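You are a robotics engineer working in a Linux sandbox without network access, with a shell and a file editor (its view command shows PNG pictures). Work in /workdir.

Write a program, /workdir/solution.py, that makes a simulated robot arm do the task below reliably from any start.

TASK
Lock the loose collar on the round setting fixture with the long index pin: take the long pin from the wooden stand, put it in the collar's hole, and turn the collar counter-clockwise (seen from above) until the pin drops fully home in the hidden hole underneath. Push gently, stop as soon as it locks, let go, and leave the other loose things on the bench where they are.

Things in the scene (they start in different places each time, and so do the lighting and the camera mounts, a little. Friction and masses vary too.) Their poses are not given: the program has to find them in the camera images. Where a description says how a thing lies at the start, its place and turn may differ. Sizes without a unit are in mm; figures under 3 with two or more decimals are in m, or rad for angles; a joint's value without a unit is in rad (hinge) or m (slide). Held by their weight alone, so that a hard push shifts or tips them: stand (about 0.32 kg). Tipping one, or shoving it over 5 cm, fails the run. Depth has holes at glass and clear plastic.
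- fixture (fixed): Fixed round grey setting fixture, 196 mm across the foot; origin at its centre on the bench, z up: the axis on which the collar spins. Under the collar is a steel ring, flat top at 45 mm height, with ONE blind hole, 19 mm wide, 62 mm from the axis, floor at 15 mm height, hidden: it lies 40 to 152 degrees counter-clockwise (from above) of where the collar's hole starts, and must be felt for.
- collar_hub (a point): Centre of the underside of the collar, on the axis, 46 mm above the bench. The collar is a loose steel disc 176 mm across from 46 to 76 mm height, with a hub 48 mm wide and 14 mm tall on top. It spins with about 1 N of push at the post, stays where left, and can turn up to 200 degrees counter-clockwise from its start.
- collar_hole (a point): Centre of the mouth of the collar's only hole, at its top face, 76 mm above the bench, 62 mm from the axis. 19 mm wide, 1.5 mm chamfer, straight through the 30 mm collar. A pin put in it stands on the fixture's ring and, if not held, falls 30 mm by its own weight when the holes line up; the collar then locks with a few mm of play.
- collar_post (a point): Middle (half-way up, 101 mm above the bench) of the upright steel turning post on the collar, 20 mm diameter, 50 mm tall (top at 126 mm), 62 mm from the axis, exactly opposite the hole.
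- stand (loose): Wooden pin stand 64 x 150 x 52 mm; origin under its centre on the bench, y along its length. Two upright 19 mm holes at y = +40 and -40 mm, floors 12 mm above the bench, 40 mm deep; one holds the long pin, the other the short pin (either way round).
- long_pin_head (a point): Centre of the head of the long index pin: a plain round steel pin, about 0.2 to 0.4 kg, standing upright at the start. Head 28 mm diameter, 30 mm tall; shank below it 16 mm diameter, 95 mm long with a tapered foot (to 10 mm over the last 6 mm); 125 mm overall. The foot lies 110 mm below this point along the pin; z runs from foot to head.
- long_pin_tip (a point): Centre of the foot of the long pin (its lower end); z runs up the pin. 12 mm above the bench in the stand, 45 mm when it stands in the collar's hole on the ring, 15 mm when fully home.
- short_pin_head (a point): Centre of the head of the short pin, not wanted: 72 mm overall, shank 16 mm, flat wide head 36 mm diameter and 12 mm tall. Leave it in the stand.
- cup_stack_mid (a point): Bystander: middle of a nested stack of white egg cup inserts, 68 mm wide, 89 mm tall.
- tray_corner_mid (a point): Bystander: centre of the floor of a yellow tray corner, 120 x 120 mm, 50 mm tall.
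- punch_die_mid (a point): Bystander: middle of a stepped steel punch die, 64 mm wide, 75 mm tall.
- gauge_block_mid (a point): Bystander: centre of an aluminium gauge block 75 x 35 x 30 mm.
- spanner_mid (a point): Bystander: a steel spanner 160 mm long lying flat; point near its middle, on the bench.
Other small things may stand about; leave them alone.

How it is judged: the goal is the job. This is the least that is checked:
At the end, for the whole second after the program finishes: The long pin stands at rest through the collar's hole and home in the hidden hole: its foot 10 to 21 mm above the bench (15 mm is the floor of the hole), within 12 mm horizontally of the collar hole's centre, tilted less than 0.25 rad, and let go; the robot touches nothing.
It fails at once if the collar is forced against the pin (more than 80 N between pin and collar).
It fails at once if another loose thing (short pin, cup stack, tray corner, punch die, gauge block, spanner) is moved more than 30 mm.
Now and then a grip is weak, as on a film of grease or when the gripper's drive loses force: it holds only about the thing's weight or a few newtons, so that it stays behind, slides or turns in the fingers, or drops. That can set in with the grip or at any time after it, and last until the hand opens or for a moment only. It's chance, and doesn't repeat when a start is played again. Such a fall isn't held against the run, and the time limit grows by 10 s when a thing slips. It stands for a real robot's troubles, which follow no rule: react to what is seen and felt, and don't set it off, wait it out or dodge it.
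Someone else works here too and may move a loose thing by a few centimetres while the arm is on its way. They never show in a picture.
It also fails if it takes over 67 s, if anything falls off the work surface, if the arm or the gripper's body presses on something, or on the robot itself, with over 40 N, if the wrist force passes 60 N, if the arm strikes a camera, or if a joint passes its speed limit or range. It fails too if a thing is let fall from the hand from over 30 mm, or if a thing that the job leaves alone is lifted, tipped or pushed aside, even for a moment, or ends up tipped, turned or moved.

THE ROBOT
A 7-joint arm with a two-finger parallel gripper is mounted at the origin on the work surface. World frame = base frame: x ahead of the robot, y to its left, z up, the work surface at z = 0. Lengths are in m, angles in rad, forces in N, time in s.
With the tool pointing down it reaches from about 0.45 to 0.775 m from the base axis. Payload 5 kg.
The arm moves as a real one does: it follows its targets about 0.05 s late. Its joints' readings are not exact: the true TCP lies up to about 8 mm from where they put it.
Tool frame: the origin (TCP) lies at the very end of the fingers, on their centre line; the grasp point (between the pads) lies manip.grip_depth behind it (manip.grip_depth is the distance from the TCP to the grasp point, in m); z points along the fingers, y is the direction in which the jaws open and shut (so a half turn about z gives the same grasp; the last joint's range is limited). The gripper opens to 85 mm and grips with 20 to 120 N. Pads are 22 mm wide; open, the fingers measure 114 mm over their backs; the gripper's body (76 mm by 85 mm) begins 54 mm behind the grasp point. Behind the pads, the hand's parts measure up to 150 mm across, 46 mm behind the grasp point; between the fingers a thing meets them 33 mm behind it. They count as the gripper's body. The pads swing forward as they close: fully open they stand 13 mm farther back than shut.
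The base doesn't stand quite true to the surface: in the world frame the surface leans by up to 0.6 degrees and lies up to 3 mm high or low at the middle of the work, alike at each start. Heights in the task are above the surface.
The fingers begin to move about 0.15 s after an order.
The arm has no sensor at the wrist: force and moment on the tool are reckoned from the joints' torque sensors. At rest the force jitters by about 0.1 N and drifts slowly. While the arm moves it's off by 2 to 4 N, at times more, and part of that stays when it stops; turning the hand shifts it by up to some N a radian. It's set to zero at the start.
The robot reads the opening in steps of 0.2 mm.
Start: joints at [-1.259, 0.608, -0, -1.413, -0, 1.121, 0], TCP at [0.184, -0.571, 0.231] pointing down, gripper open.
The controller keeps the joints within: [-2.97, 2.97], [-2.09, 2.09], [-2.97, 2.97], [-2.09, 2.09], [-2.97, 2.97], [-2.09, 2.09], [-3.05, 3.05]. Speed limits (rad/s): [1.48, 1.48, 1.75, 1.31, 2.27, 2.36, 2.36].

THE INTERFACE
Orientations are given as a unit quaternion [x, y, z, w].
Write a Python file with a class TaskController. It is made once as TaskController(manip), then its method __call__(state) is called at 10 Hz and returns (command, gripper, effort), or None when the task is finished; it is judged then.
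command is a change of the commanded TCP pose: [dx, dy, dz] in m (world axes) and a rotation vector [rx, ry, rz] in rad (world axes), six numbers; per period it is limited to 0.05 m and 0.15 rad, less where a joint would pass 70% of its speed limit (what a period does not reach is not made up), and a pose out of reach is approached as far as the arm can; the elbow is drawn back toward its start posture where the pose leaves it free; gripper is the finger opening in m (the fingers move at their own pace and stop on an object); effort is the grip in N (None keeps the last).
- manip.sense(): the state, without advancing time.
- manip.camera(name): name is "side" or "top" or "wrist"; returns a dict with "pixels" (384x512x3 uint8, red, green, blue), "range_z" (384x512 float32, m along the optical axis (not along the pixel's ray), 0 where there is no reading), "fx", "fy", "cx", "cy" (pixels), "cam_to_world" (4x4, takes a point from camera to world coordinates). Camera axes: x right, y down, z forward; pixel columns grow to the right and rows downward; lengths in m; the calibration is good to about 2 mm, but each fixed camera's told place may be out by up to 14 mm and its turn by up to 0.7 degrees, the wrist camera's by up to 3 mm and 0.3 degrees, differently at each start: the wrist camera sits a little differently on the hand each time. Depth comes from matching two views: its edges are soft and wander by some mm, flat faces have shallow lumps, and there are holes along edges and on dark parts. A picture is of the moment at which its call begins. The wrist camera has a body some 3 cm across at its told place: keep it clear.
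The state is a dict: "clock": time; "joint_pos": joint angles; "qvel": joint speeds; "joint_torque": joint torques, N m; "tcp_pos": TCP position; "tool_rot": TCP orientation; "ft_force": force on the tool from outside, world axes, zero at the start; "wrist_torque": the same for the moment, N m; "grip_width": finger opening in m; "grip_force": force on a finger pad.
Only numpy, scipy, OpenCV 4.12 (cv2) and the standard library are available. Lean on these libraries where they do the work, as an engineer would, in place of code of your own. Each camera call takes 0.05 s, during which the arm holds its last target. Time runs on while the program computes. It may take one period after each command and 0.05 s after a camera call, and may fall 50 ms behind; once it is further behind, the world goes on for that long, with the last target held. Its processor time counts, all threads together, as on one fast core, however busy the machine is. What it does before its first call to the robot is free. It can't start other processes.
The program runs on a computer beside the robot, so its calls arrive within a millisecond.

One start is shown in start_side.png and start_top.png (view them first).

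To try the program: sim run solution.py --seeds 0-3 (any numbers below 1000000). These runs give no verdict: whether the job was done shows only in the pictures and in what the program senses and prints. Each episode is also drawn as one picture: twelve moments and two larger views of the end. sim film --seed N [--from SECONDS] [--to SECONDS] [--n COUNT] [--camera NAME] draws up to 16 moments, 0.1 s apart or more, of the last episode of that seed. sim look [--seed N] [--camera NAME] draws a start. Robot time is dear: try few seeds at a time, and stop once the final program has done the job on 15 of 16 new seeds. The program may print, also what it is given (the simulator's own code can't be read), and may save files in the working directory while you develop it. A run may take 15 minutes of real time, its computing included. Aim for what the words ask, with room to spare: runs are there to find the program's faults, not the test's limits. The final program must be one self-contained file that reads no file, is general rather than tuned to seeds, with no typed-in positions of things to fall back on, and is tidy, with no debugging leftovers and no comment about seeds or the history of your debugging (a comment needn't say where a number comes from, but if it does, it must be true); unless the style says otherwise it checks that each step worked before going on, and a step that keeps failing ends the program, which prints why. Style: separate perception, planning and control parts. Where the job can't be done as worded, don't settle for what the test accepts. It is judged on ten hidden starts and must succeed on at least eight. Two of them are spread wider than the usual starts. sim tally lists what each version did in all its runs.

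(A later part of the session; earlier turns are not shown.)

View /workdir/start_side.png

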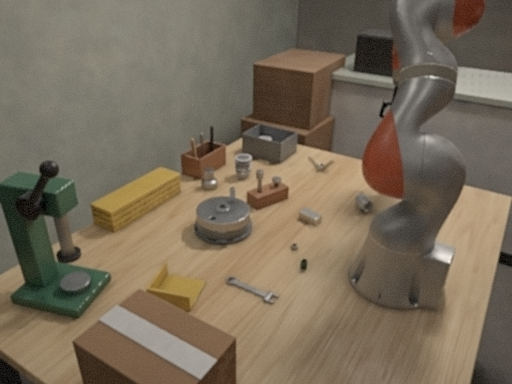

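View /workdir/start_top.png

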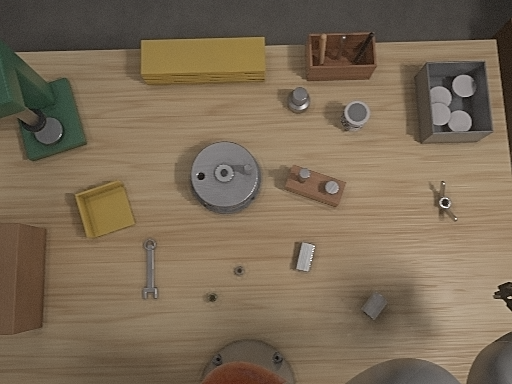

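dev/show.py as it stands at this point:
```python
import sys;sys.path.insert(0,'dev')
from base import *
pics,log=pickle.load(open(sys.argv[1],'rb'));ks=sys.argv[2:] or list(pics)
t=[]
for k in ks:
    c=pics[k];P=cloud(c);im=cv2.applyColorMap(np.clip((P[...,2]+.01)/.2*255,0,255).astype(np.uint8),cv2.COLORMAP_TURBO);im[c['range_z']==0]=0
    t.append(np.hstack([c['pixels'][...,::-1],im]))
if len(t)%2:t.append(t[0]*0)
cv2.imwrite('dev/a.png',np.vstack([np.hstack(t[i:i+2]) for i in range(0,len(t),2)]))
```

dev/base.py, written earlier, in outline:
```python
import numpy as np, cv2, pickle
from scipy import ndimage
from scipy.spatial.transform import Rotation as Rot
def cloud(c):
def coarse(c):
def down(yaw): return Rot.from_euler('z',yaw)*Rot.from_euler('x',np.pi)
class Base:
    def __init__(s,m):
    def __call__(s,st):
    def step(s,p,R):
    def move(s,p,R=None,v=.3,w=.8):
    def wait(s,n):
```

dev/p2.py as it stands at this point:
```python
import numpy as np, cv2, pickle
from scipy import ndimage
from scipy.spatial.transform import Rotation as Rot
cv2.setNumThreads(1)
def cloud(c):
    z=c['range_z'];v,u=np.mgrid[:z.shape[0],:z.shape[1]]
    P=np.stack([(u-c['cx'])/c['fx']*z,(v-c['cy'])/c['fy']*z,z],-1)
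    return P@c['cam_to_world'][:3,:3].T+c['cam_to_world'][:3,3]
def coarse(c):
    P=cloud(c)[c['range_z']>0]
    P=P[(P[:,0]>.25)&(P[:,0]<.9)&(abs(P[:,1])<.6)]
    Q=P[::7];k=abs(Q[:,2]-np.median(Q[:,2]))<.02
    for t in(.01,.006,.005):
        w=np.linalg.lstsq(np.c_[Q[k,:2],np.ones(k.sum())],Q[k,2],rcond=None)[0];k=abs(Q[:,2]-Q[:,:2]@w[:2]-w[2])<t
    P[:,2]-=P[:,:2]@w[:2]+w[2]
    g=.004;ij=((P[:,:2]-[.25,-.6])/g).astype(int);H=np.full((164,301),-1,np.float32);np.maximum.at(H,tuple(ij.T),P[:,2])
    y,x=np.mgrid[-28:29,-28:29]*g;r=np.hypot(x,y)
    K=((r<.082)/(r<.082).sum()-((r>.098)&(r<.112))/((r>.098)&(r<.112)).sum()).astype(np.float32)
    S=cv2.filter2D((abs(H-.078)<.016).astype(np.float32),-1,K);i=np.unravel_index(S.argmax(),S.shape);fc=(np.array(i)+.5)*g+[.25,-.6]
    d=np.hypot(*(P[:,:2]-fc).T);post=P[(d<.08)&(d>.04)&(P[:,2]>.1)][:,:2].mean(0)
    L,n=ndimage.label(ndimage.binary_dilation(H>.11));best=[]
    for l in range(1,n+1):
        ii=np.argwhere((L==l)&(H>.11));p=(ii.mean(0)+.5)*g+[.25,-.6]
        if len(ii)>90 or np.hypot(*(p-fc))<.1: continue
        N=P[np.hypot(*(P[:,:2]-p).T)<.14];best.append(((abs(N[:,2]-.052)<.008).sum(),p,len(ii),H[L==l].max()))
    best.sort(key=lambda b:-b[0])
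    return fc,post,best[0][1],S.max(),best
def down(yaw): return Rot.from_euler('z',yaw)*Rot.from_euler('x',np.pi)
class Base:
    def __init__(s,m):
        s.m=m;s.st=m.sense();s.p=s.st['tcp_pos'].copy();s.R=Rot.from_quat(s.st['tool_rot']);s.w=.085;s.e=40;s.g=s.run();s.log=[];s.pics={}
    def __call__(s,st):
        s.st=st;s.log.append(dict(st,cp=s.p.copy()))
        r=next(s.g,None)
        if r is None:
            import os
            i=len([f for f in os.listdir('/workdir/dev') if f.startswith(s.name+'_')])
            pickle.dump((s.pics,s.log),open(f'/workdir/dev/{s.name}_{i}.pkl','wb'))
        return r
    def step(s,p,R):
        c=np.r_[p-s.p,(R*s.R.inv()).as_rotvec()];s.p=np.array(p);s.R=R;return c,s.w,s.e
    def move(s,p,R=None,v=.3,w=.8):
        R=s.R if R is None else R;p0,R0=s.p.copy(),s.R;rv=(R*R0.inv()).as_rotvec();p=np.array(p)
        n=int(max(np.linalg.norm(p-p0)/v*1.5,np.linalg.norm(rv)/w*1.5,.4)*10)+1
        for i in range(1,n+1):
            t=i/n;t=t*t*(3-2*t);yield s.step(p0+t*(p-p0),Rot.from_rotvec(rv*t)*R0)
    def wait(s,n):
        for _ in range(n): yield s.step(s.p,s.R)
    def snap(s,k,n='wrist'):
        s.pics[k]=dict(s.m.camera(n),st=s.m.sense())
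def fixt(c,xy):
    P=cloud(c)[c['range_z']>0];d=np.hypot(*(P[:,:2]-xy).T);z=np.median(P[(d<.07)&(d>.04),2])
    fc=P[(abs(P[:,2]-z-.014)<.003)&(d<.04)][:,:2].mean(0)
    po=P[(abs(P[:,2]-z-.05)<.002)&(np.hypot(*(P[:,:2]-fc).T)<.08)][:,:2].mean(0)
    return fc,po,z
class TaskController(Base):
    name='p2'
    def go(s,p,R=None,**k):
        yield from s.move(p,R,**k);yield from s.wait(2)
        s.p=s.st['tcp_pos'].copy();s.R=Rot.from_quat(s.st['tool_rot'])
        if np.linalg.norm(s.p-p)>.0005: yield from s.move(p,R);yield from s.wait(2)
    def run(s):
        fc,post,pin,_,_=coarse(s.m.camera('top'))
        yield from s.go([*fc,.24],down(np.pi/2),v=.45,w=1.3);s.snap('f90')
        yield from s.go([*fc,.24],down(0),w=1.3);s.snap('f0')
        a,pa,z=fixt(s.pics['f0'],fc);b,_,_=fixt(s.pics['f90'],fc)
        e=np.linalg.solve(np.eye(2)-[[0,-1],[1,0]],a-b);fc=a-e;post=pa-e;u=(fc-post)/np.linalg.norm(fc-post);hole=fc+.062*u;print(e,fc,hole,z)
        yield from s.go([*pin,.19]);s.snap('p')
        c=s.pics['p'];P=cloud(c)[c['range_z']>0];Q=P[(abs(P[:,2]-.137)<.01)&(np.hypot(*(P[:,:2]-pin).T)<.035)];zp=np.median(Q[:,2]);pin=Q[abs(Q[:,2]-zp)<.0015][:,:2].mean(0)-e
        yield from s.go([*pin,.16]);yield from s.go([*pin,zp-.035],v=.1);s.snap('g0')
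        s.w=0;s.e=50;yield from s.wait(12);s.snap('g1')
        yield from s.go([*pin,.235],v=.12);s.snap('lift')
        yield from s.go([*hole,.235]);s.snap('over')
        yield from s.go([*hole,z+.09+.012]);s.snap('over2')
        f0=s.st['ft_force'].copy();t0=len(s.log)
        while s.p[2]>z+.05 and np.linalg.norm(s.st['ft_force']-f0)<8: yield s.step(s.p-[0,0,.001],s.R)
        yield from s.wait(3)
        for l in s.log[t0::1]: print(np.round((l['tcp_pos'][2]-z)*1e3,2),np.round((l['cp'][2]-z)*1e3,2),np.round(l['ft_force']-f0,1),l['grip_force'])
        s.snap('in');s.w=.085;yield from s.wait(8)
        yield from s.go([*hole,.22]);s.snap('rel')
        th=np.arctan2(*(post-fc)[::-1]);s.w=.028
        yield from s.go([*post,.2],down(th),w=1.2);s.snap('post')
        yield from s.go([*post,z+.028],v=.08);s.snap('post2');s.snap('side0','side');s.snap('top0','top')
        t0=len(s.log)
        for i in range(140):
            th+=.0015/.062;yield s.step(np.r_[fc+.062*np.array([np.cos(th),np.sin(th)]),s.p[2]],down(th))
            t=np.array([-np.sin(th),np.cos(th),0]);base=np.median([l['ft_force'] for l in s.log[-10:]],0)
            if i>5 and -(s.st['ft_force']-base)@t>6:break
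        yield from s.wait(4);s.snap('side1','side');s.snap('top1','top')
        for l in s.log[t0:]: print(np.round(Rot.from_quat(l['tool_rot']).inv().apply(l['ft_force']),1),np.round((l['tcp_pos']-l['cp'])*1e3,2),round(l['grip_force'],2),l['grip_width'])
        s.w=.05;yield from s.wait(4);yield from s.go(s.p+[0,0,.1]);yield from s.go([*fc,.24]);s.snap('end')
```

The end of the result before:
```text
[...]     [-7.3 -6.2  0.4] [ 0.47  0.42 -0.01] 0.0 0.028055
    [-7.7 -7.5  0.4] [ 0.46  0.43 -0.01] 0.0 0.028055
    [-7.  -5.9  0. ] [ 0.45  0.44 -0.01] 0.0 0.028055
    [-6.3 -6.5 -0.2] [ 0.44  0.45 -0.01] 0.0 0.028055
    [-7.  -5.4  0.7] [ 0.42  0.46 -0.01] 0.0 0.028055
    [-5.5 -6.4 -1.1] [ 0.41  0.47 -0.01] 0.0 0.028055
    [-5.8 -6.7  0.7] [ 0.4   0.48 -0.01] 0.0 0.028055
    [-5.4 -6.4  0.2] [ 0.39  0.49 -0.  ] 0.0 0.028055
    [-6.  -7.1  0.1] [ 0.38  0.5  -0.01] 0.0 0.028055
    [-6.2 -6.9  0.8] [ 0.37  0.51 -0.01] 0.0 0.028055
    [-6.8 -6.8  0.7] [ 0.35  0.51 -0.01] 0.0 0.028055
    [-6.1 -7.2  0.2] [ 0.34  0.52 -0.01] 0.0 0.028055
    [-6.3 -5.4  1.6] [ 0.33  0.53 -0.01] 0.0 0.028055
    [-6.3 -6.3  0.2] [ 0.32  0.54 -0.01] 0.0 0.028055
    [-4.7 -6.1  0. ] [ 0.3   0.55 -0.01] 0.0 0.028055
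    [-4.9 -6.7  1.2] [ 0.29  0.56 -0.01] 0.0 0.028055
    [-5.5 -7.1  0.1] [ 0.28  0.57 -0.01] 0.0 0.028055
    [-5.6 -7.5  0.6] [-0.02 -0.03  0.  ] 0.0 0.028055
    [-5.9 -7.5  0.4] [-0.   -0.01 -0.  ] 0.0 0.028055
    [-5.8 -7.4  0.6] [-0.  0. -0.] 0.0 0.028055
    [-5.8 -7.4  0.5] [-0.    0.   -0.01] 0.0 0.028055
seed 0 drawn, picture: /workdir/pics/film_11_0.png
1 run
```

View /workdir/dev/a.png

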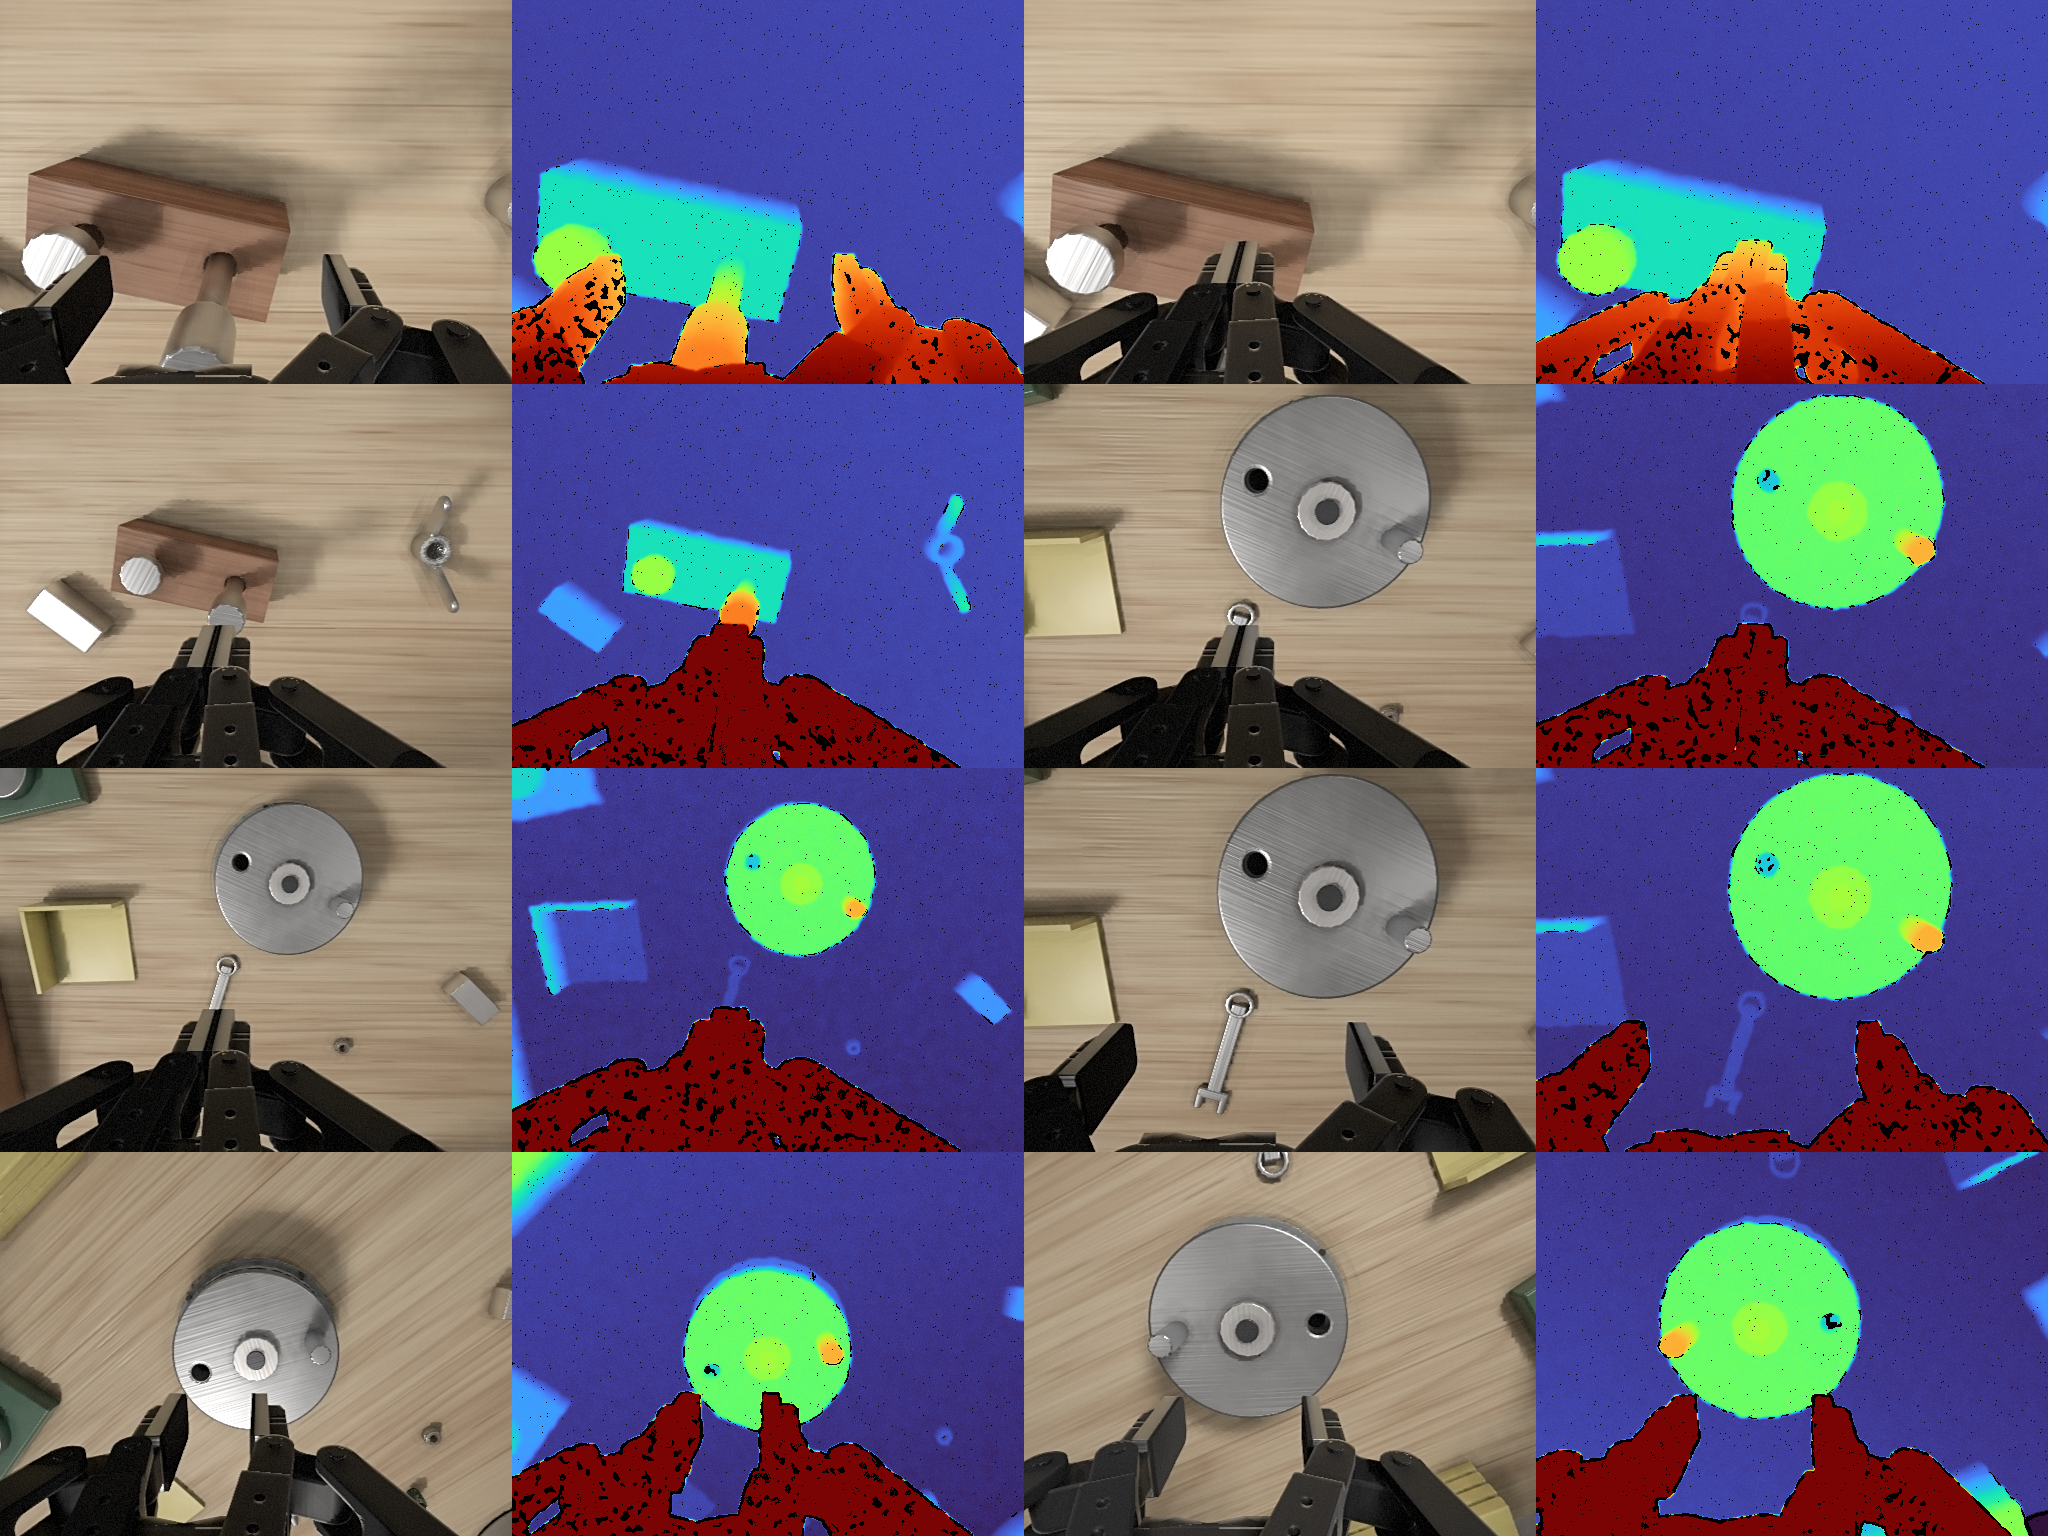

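```bash
cd /workdir; sed -i "s/P=cloud(c)\[c\['range_z'\]>0\];d=np.hypot/P=cloud(c)[c['range_z']>0];P=P[P[:,2]<.16];d=np.hypot/; s/for l in s.log\[t0:\]: print(np.round(Rot/for l in s.log[t0:t0+12]+s.log[-22:]: print(np.round(Rot/; s/s.log\[t0::1\]/s.log[t0:-12:3]+s.log[-12:]/" dev/p2.py; sim run dev/p2.py --seeds 0; python3 dev/show.py dev/p2_1.pkl g0 g1 lift over over2 rel post2 end
```

View /workdir/dev/a.png

```text
seed 0: ran (41.43 s, 0.33 s of it while the program computed)
  peaks (forces smoothed over 0.04 s; joint_speed as a share of its limit): {'wrist_N': 17.38, 'joint_speed': 0.46}
  printed:
    [-0.00258782  0.00042781] [0.56324395 0.10844471] [0.58808958 0.16524871] 0.07669375576119591
    101.47 100.97 [-0.6  0.3 -1.1] 49.27109956741333
    98.43 97.97 [-0.8  1.8 -0.5] 49.270291328430176
    95.43 94.97 [ 0.3  1.5 -0.2] 49.27049517631531
    92.44 91.97 [0.3 0.7 1.1] 49.27093327045441
    89.43 88.97 [-0.6  1.6 -0.4] 49.270368218421936
    86.43 85.97 [0.4 0.1 0.2] 49.26982641220093
    83.45 82.97 [-1.9  1.5 -0.9] 49.309444427490234
    80.43 79.97 [-1.1  2.6  1.5] 49.31075155735016
    77.43 76.97 [-1.1  1.9  1.2] 49.3093067407608
    74.43 73.97 [-0.9  1.3 -0.1] 49.31097865104675
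    71.43 70.97 [-0.3  1.9  0.5] 49.31045114994049
    68.43 67.97 [-1.3  1.8  0.8] 49.3108195066452
    66.43 65.97 [-1.   1.9  0.9] 49.311057329177856
    65.43 64.97 [-1.6  2.2  1.1] 49.311434626579285
    64.43 63.97 [-1.   2.5  1. ] 49.309834241867065
    63.43 62.97 [-1.   2.3  1.6] 49.309895038604736
    62.43 61.97 [-1.1  2.8  0.2] 49.3095463514328
    61.43 60.97 [-0.2  2.2 -0.5] 49.31064069271088
    60.43 59.97 [-0.6  2.3 -0.8] 49.31025981903076
    59.43 58.97 [-0.2  2.8  0.3] 49.31007206439972
    58.74 57.97 [-1.7  0.9 18.4] 51.04394853115082
    58.71 57.97 [-2.1  1.  20.7] 51.30694627761841
    58.72 57.97 [-2.1  1.1 20. ] 51.27214550971985
    58.72 57.97 [-2.2  1.  20.1] 51.27002835273743
    [-0.5 -2.5  0.4] [-0.57  0.43  0.  ] 0.0 0.028055
    [ 0.7 -2.3 -0.4] [-0.59  0.24  0.01] 0.0 0.028055
    [-0.3 -1.   0.5] [-0.65  0.25 -0.  ] 0.52 0.028055
    [-0.2 -1.9  0. ] [-0.69  0.27 -0.01] 0.6 0.028055
    [-0.4 -0.7  0.5] [-0.68  0.26 -0.01] 0.63 0.028055
    [-1.4 -1.3  0.4] [-0.68  0.25 -0.01] 0.61 0.028055
    [-0.8 -0.5  0.6] [-0.68  0.25 -0.  ] 0.61 0.028055
    [-0.5 -1.4  0.2] [-0.68  0.24 -0.  ] 0.62 0.028055
    [-1.1  0.4  0. ] [-0.69  0.22 -0.  ] 0.6 0.028055
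    [-0.9 -0.9  0.2] [-0.7   0.21 -0.01] 0.61 0.028055
    [-1.4  0.8  0.2] [-0.7   0.19 -0.01] 0.6 0.028055
    [-1.9  0.8 -0.1] [-0.71  0.17 -0.01] 0.61 0.028055
    [-5.   3.9 -0.4] [-0.24 -0.71 -0.04] 0.62 0.028055
    [-5.2  3.9  0.4] [-0.22 -0.72 -0.04] 0.63 0.028055
    [-4.2  3.8 -0.5] [-0.19 -0.73 -0.04] 0.65 0.028055
    [-5.7  3.1  1.4] [-0.17 -0.74 -0.04] 0.66 0.028055
    [-6.   5.3  0.4] [-0.15 -0.74 -0.04] 0.67 0.028055
    [-4.7  3.3  1. ] [-0.12 -0.75 -0.04] 0.69 0.028055
    [-6.3  3.9  0.2] [-0.09 -0.76 -0.04] 0.72 0.028055
    [-5.9  4.2  1.5] [-0.07 -0.77 -0.04] 0.74 0.028055
    [-5.4  4.3  0.9] [-0.04 -0.78 -0.04] 0.79 0.028055
    [-4.8  4.1  1.5] [-0.01 -0.79 -0.04] 0.7 0.028055
    [-6.3  4.2  0.4] [-0.01 -0.72 -0.01] 0.39 0.028055
    [-6.3  3.4  0.2] [ 0.02 -0.72 -0.01] 0.5 0.028055
    [-5.9  4.5  0.8] [ 0.05 -0.72 -0.01] 0.53 0.028055
    [-6.8  3.4  0.1] [ 0.06 -0.64  0.  ] 0.0 0.028055
    [-6.8  6.8 -0.8] [ 0.05 -0.67  0.  ] 1.87 0.028055
    [-6.3  3.9  0. ] [ 0.09 -0.72 -0.  ] 0.71 0.028055
    [-6.9  5.5  0.6] [ 0.12 -0.75 -0.  ] 1.52 0.028055
    [-10.6  15.3  -2.2] [ 0.11 -1.45 -0.02] 6.24 0.028055
    [-10.   16.7  -2.6] [ 0.02 -1.25 -0.02] 6.93 0.028055
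    [-9.9 16.4 -2.5] [ 0.03 -1.26 -0.02] 6.78 0.028055
    [-10.   16.3  -2.6] [ 0.03 -1.25 -0.01] 6.76 0.028055
    [-10.   16.1  -2.7] [ 0.03 -1.25 -0.01] 6.75 0.028055
seed 0 drawn, picture: /workdir/pics/film_12_0.png
1 run
```

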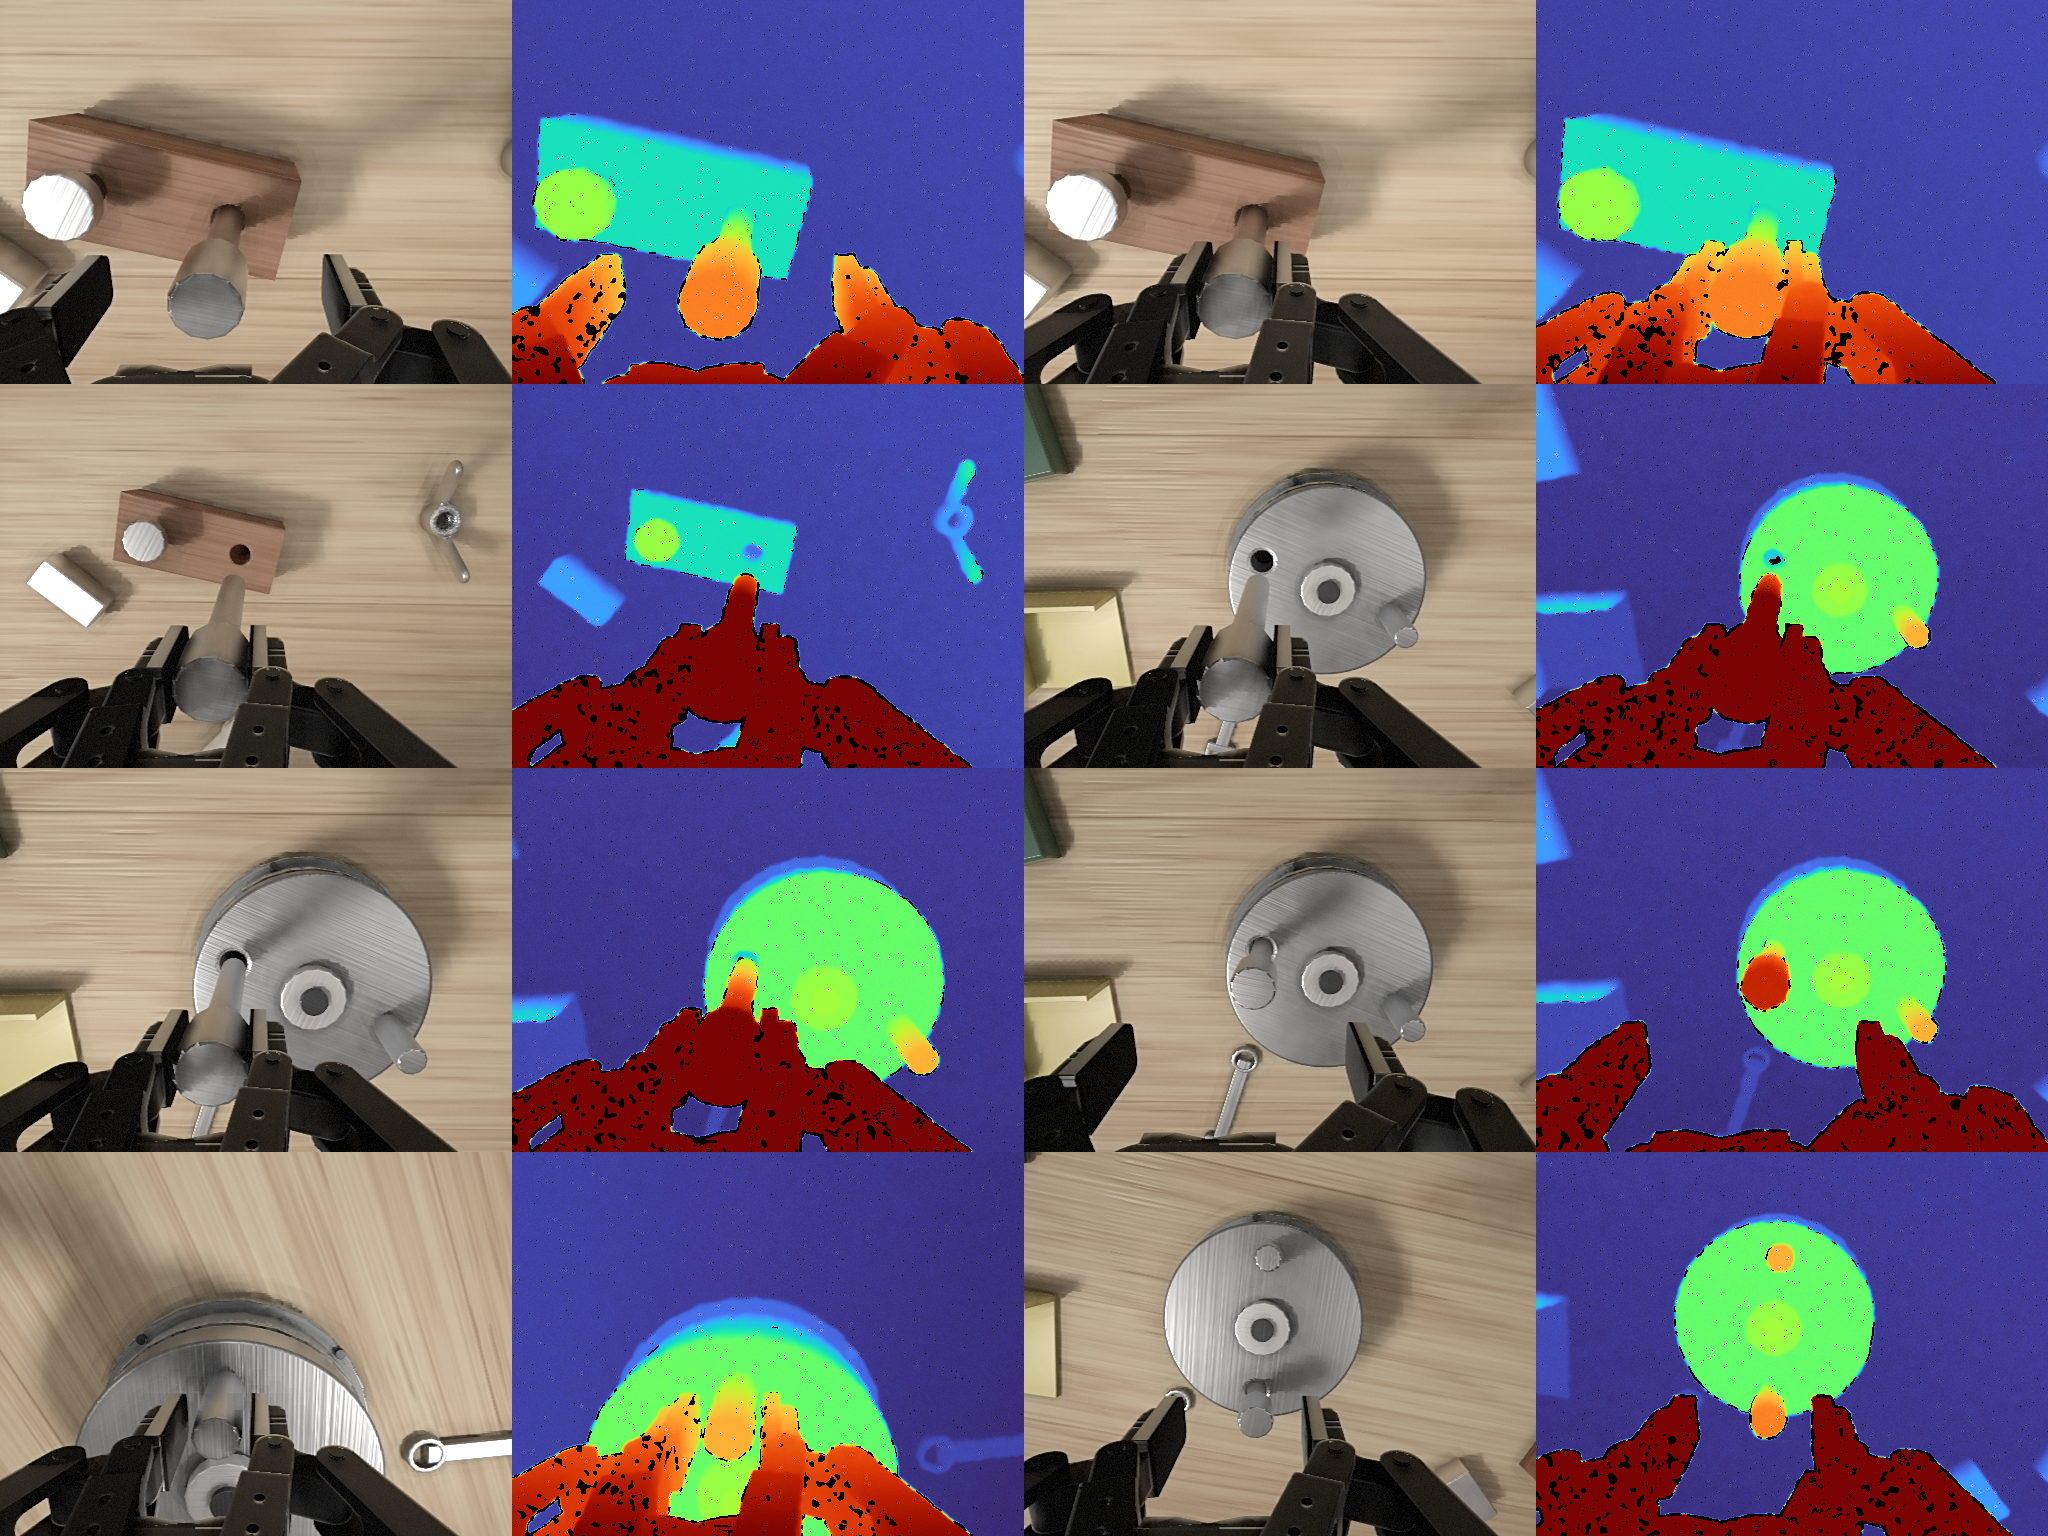

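```bash
cd /workdir; cat > dev/t3.py <<'E'
import sys,time;sys.path.insert(0,'dev')
from base import *
from scipy.optimize import least_squares
np.set_printoptions(precision=1,suppress=True,linewidth=200)
def sdf(P,top,d):
    s=(P-top)@d;r=np.linalg.norm(P-top-s[:,None]*d,axis=1)
    def cyl(a,b,R):
        u=np.abs(s-(a+b)/2)-(b-a)/2;v=r-R
        return np.minimum(np.maximum(u,v),0)+np.hypot(np.maximum(u,0),np.maximum(v,0))
    return np.minimum(cyl(0,.03,.014),cyl(.0,.125,np.interp(s,[.119,.125],[.008,.005])))
pics,log=pickle.load(open('dev/p2_1.pkl','rb'))
ims=[]
for k in ['p','g0','g1','lift','over','over2','in','rel','end']:
    c=pics[k];st=c['st'];R=Rot.from_quat(st['tool_rot']);P=cloud(c)[c['range_z']>0];T=R.inv().apply(P-st['tcp_pos'])
    if k=='end': 
        Q=P[(abs(P[:,2]-.14)<.005)];print(np.median(Q,0));continue
    zt={'p':.05,'rel':.05}.get(k,-.035)
    m=(abs(T[:,1])<.0125+.002*(k in('p','rel')))&(abs(T[:,0])<.025)&(T[:,2]>zt-.01)&(T[:,2]<zt+(.13 if k in('lift','over','over2') else .08))
    Q=T[m]
    def f(x):
        d=np.r_[x[3:],1];return sdf(Q,x[:3],d/np.linalg.norm(d))
    t=time.time();r=least_squares(f,[0,0,zt,0,0],loss='cauchy',f_scale=.0007,x_scale=[1,1,1,10,10]);x=r.x
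    print(k,len(Q),'top',x[:3]*1e3,'tip',(x[:3]+.125*np.r_[x[3:],1])*1e3,np.percentile(abs(r.fun),[50,80,95])*1e3,time.time()-t)
    im=np.full((700,330,3),255,np.uint8)
    for q in Q: 
        cv2.circle(im,(int(80+q[0]*4e3),int(60+(q[2]-zt)*4e3)),1,(0,0,0),-1);cv2.circle(im,(int(240+q[1]*4e3),int(60+(q[2]-zt)*4e3)),1,(200,0,0),-1)
    ims.append(im)
cv2.imwrite('dev/a.png',np.hstack([ims[i] for i in (0,1,3,4,5,7)]))
for l in log:
    if 10<l['clock']<18: print(round(l['clock'],2),l['tcp_pos']*1e3,l['ft_force'],round(l['grip_force'],1),l['grip_width'])
E
python3 dev/t3.py
```

View /workdir/dev/a.png

```text
p 1760 top [-12.2   8.7  49.5] tip [-10.    9.3 174.5] [0.4 0.8 1.6] 0.029505014419555664
g0 6774 top [ -4.6  -0.  -35.2] tip [-2.3  0.7 89.8] [0.3 0.6 1.1] 0.03641510009765625
g1 7151 top [ -4.5   1.3 -35.1] tip [-2.8  1.  89.9] [0.3 0.7 2.4] 0.05239129066467285
lift 7446 top [ -4.5   1.4 -35. ] tip [-3.1  0.7 90. ] [0.3 0.7 2.4] 0.06796860694885254
over 7509 top [ -4.4   1.4 -35. ] tip [-3.2  0.8 90. ] [0.3 0.7 2.3] 0.05673646926879883
over2 7562 top [ -4.5   1.4 -35. ] tip [-3.3  0.6 90. ] [0.4 0.8 2.5] 0.05204010009765625
in 7076 top [ -4.4   1.3 -35.1] tip [-3.8  1.1 89.9] [0.4 0.8 2.4] 0.05048966407775879
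rel 2305 top [-4.8  0.5 49.6] tip [ -2.8   1.3 174.6] [0.4 0.9 2. ] 0.024819612503051758
[0.5 0.1 0.1]
10.03 [ 438.  -353.1  123.1] [-6.8 -1.4 -0.9] 0.0 0.08507
10.12 [ 438.  -353.1  115.2] [-4.9 -1.1 -0.1] 0.0 0.08507
10.22 [ 437.9 -353.1  109.2] [-5.9 -3.2 -0.8] 0.0 0.08507
10.32 [ 437.9 -353.   106. ] [-6.  -2.2  0.6] 0.0 0.08507
10.43 [ 437.9 -353.1  105.2] [-6.1 -2.1  0.2] 0.0 0.08507
10.53 [ 438.  -353.1  105.3] [-6.4 -1.8 -0.1] 0.0 0.08507
10.68 [ 438.  -353.1  105.3] [-6.3 -1.8  0.1] 0.0 0.08507
10.78 [ 438.  -353.1  105.3] [-6.3 -1.7  0.1] 0.0 0.079459
10.88 [ 438.  -353.1  105.3] [-6.2 -1.8  0.1] 0.0 0.065884
10.97 [ 438.  -353.1  105.3] [-6.3 -1.9  0.1] 0.0 0.051042000000000004
11.07 [ 438.  -353.1  105.3] [-6.4 -1.8 -0. ] 0.0 0.035657
11.18 [ 438.1 -353.2  105.4] [-6.7 -2.2  4.1] 48.8 0.026788000000000003
11.28 [ 438.1 -353.2  105.4] [-7.  -2.2  4. ] 48.8 0.026788000000000003
11.38 [ 438.1 -353.2  105.4] [-6.9 -2.3  3.9] 48.8 0.026788000000000003
11.47 [ 438.1 -353.2  105.4] [-6.8 -2.2  3.9] 48.8 0.026788000000000003
11.57 [ 438.1 -353.2  105.4] [-6.9 -2.2  3.9] 48.8 0.026788000000000003
11.68 [ 438.1 -353.2  105.4] [-6.9 -2.3  3.8] 48.8 0.026788000000000003
11.78 [ 438.1 -353.2  105.4] [-6.7 -2.1  3.9] 48.8 0.026788000000000003
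11.93 [ 437.9 -353.1  106. ] [-5.7 -1.8 -2.8] 49.2 0.026788000000000003
12.03 [ 437.9 -353.   108.5] [-6.3 -3.4 -3.8] 49.2 0.026788000000000003
12.12 [ 437.9 -353.   113.4] [-5.6 -2.5 -3.7] 49.2 0.026788000000000003
12.22 [ 437.9 -353.   120.2] [-6.  -1.8 -3.1] 49.2 0.026788000000000003
12.32 [ 437.9 -353.   128.5] [-6.8 -1.3 -2.9] 49.2 0.026788000000000003
12.43 [ 437.9 -353.   138. ] [-5.  -2.5 -3.8] 49.2 0.026788000000000003
12.53 [ 437.9 -353.1  148.5] [-6.5 -2.5 -3.4] 49.2 0.026788000000000003
12.62 [ 437.9 -353.1  159.6] [-6.6 -2.2 -4.3] 49.2 0.026788000000000003
12.72 [ 437.9 -353.1  171. ] [-6.1 -2.3 -3.1] 49.2 0.026788000000000003
12.82 [ 438.  -353.1  182.3] [-5.3 -3.2 -2.9] 49.2 0.026788000000000003
12.93 [ 438.  -353.1  193.3] [-5.1 -2.7 -3.4] 49.2 0.026788000000000003
13.03 [ 438.  -353.1  203.7] [-6.8 -2.7 -2.8] 49.2 0.026788000000000003
13.12 [ 438.  -353.1  213.1] [-6.4 -2.9 -2.8] 49.2 0.026788000000000003
13.22 [ 438.  -353.1  221.1] [-6.  -3.1 -3.2] 49.2 0.026788000000000003
13.32 [ 438.  -353.1  227.6] [-7.4 -2.7 -2.5] 49.2 0.026788000000000003
13.43 [ 438.  -353.1  232.2] [-6.8 -1.3 -3.4] 49.2 0.026788000000000003
13.53 [ 438.  -353.1  234.5] [-6.6 -1.5 -2.5] 49.2 0.026788000000000003
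13.62 [ 438.  -353.1  235. ] [-5.8 -2.8 -3.2] 49.2 0.026788000000000003
13.72 [ 437.9 -353.1  234.9] [-6.  -2.8 -3.4] 49.2 0.026788000000000003
13.88 [ 438.3 -351.9  234.9] [-6.5 -1.3 -2.5] 49.2 0.026788000000000003
13.97 [ 439.4 -347.6  234.9] [-6.9 -2.6 -1.9] 49.3 0.026788000000000003
14.07 [ 441.8 -339.5  234.9] [-6.  -3.1 -3.3] 49.3 0.026788000000000003
14.18 [ 445.2 -327.9  234.9] [-6.2 -2.8 -2.5] 49.3 0.026788000000000003
14.28 [ 449.5 -313.2  234.9] [-6.1 -3.3 -3.3] 49.3 0.026788000000000003
14.38 [ 454.6 -295.6  234.9] [-6.3 -3.3 -2.4] 49.3 0.026788000000000003
14.47 [ 460.5 -275.6  234.9] [-5.7 -3.  -3. ] 49.2 0.026788000000000003
14.57 [ 466.9 -253.3  235. ] [-5.2 -2.4 -2.5] 49.2 0.026788000000000003
14.68 [ 473.9 -229.2  235. ] [-5.5 -2.4 -3.9] 49.2 0.026788000000000003
14.78 [ 481.4 -203.6  235. ] [-5.4 -2.5 -3.2] 49.2 0.026788000000000003
14.88 [ 489.2 -176.7  235. ] [-4.8 -3.3 -3. ] 49.2 0.026788000000000003
14.97 [ 497.3 -148.9  235. ] [-5.9 -2.5 -3.6] 49.2 0.026788000000000003
15.07 [ 505.5 -120.4  235. ] [-5.9 -3.4 -2.1] 49.2 0.026788000000000003
15.18 [513.8 -91.7 235. ] [-5.1 -2.8 -2.4] 49.2 0.026788000000000003
15.28 [522.1 -63.  235. ] [-5.1 -3.  -3. ] 49.2 0.026788000000000003
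15.38 [530.4 -34.7 235. ] [-6.  -3.8 -3. ] 49.2 0.026788000000000003
15.47 [538.4  -7.  235. ] [-6.4 -3.6 -2.4] 49.2 0.026788000000000003
15.57 [546.1  19.8 235. ] [-5.5 -3.5 -2.6] 49.2 0.026788000000000003
15.68 [553.5  45.2 235. ] [-5.9 -2.3 -2.2] 49.2 0.026788000000000003
15.78 [560.3  69.1 235. ] [-6.4 -2.1 -3.3] 49.2 0.026788000000000003
15.88 [566.7  91.  235. ] [-6.1 -2.  -3. ] 49.2 0.026788000000000003
15.97 [572.3 110.7 235. ] [-6.1 -1.7 -3.3] 49.2 0.026788000000000003
16.07 [577.3 127.8 235. ] [-5.3 -2.4 -2.9] 49.3 0.026788000000000003
16.18 [581.4 142.1 235. ] [-5.5 -2.7 -3. ] 49.3 0.026788000000000003
16.27 [584.6 153.2 235. ] [-5.4 -2.  -3.2] 49.3 0.026788000000000003
16.38 [586.7 160.8 234.9] [-5.9 -2.1 -2.9] 49.3 0.026788000000000003
16.48 [587.8 164.5 234.9] [-4.5 -1.7 -3. ] 49.3 0.026788000000000003
16.57 [588.1 165.3 235. ] [-5.2 -2.4 -3.3] 49.3 0.026788000000000003
16.68 [588.1 165.2 235. ] [-5.6 -2.2 -3.3] 49.3 0.026788000000000003
16.82 [588.2 165.2 231.8] [-5.2 -2.3 -1.9] 49.3 0.026788000000000003
16.93 [588.3 165.3 221.4] [-5.7 -2.9 -2.6] 49.3 0.026788000000000003
17.02 [588.2 165.3 205.6] [-6.1 -1.4 -1.2] 49.3 0.026788000000000003
17.12 [588.1 165.2 190.3] [-6.7 -2.7 -2.4] 49.3 0.026788000000000003
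17.23 [587.9 165.2 180.9] [-6.2 -3.4 -2.7] 49.3 0.026788000000000003
17.32 [587.9 165.2 178.4] [-5.6 -2.8 -3.4] 49.3 0.026788000000000003
17.43 [588.1 165.2 178.7] [-5.6 -3.4 -2.9] 49.3 0.026788000000000003
17.57 [588.1 165.2 178.2] [-6.3 -3.2 -3.9] 49.3 0.026788000000000003
17.68 [588.1 165.2 177.1] [-6.9 -2.9 -3.7] 49.3 0.026788000000000003
17.77 [588.1 165.2 176.1] [-6.8 -1.4 -3. ] 49.3 0.026788000000000003
17.88 [588.1 165.2 175.1] [-6.5 -1.7 -3.4] 49.3 0.026788000000000003
17.98 [588.1 165.2 174.1] [-6.  -2.6 -2. ] 49.3 0.026788000000000003
```

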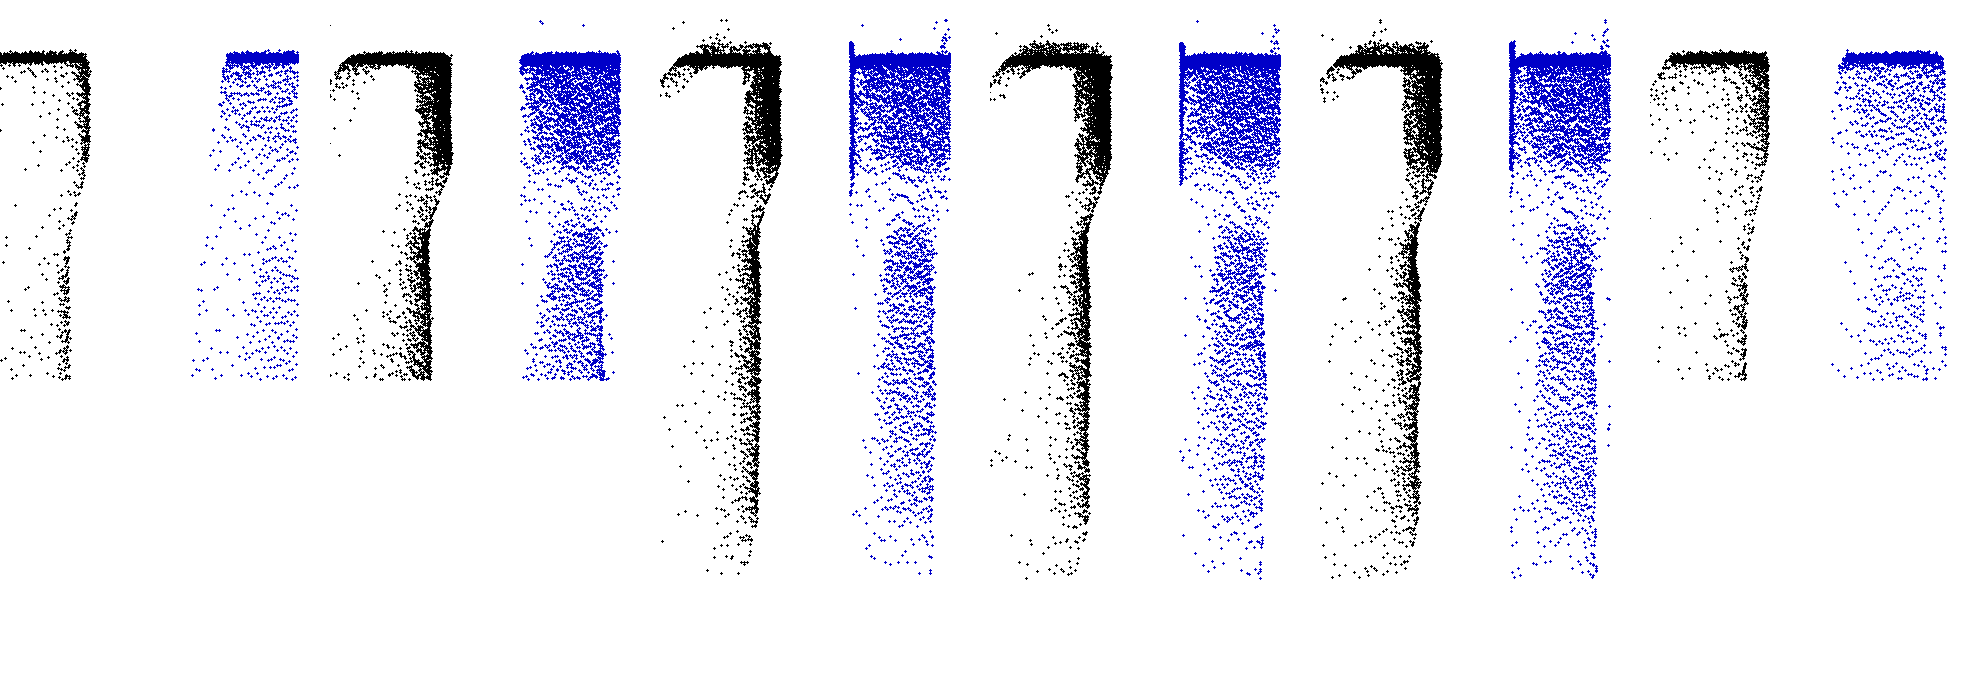

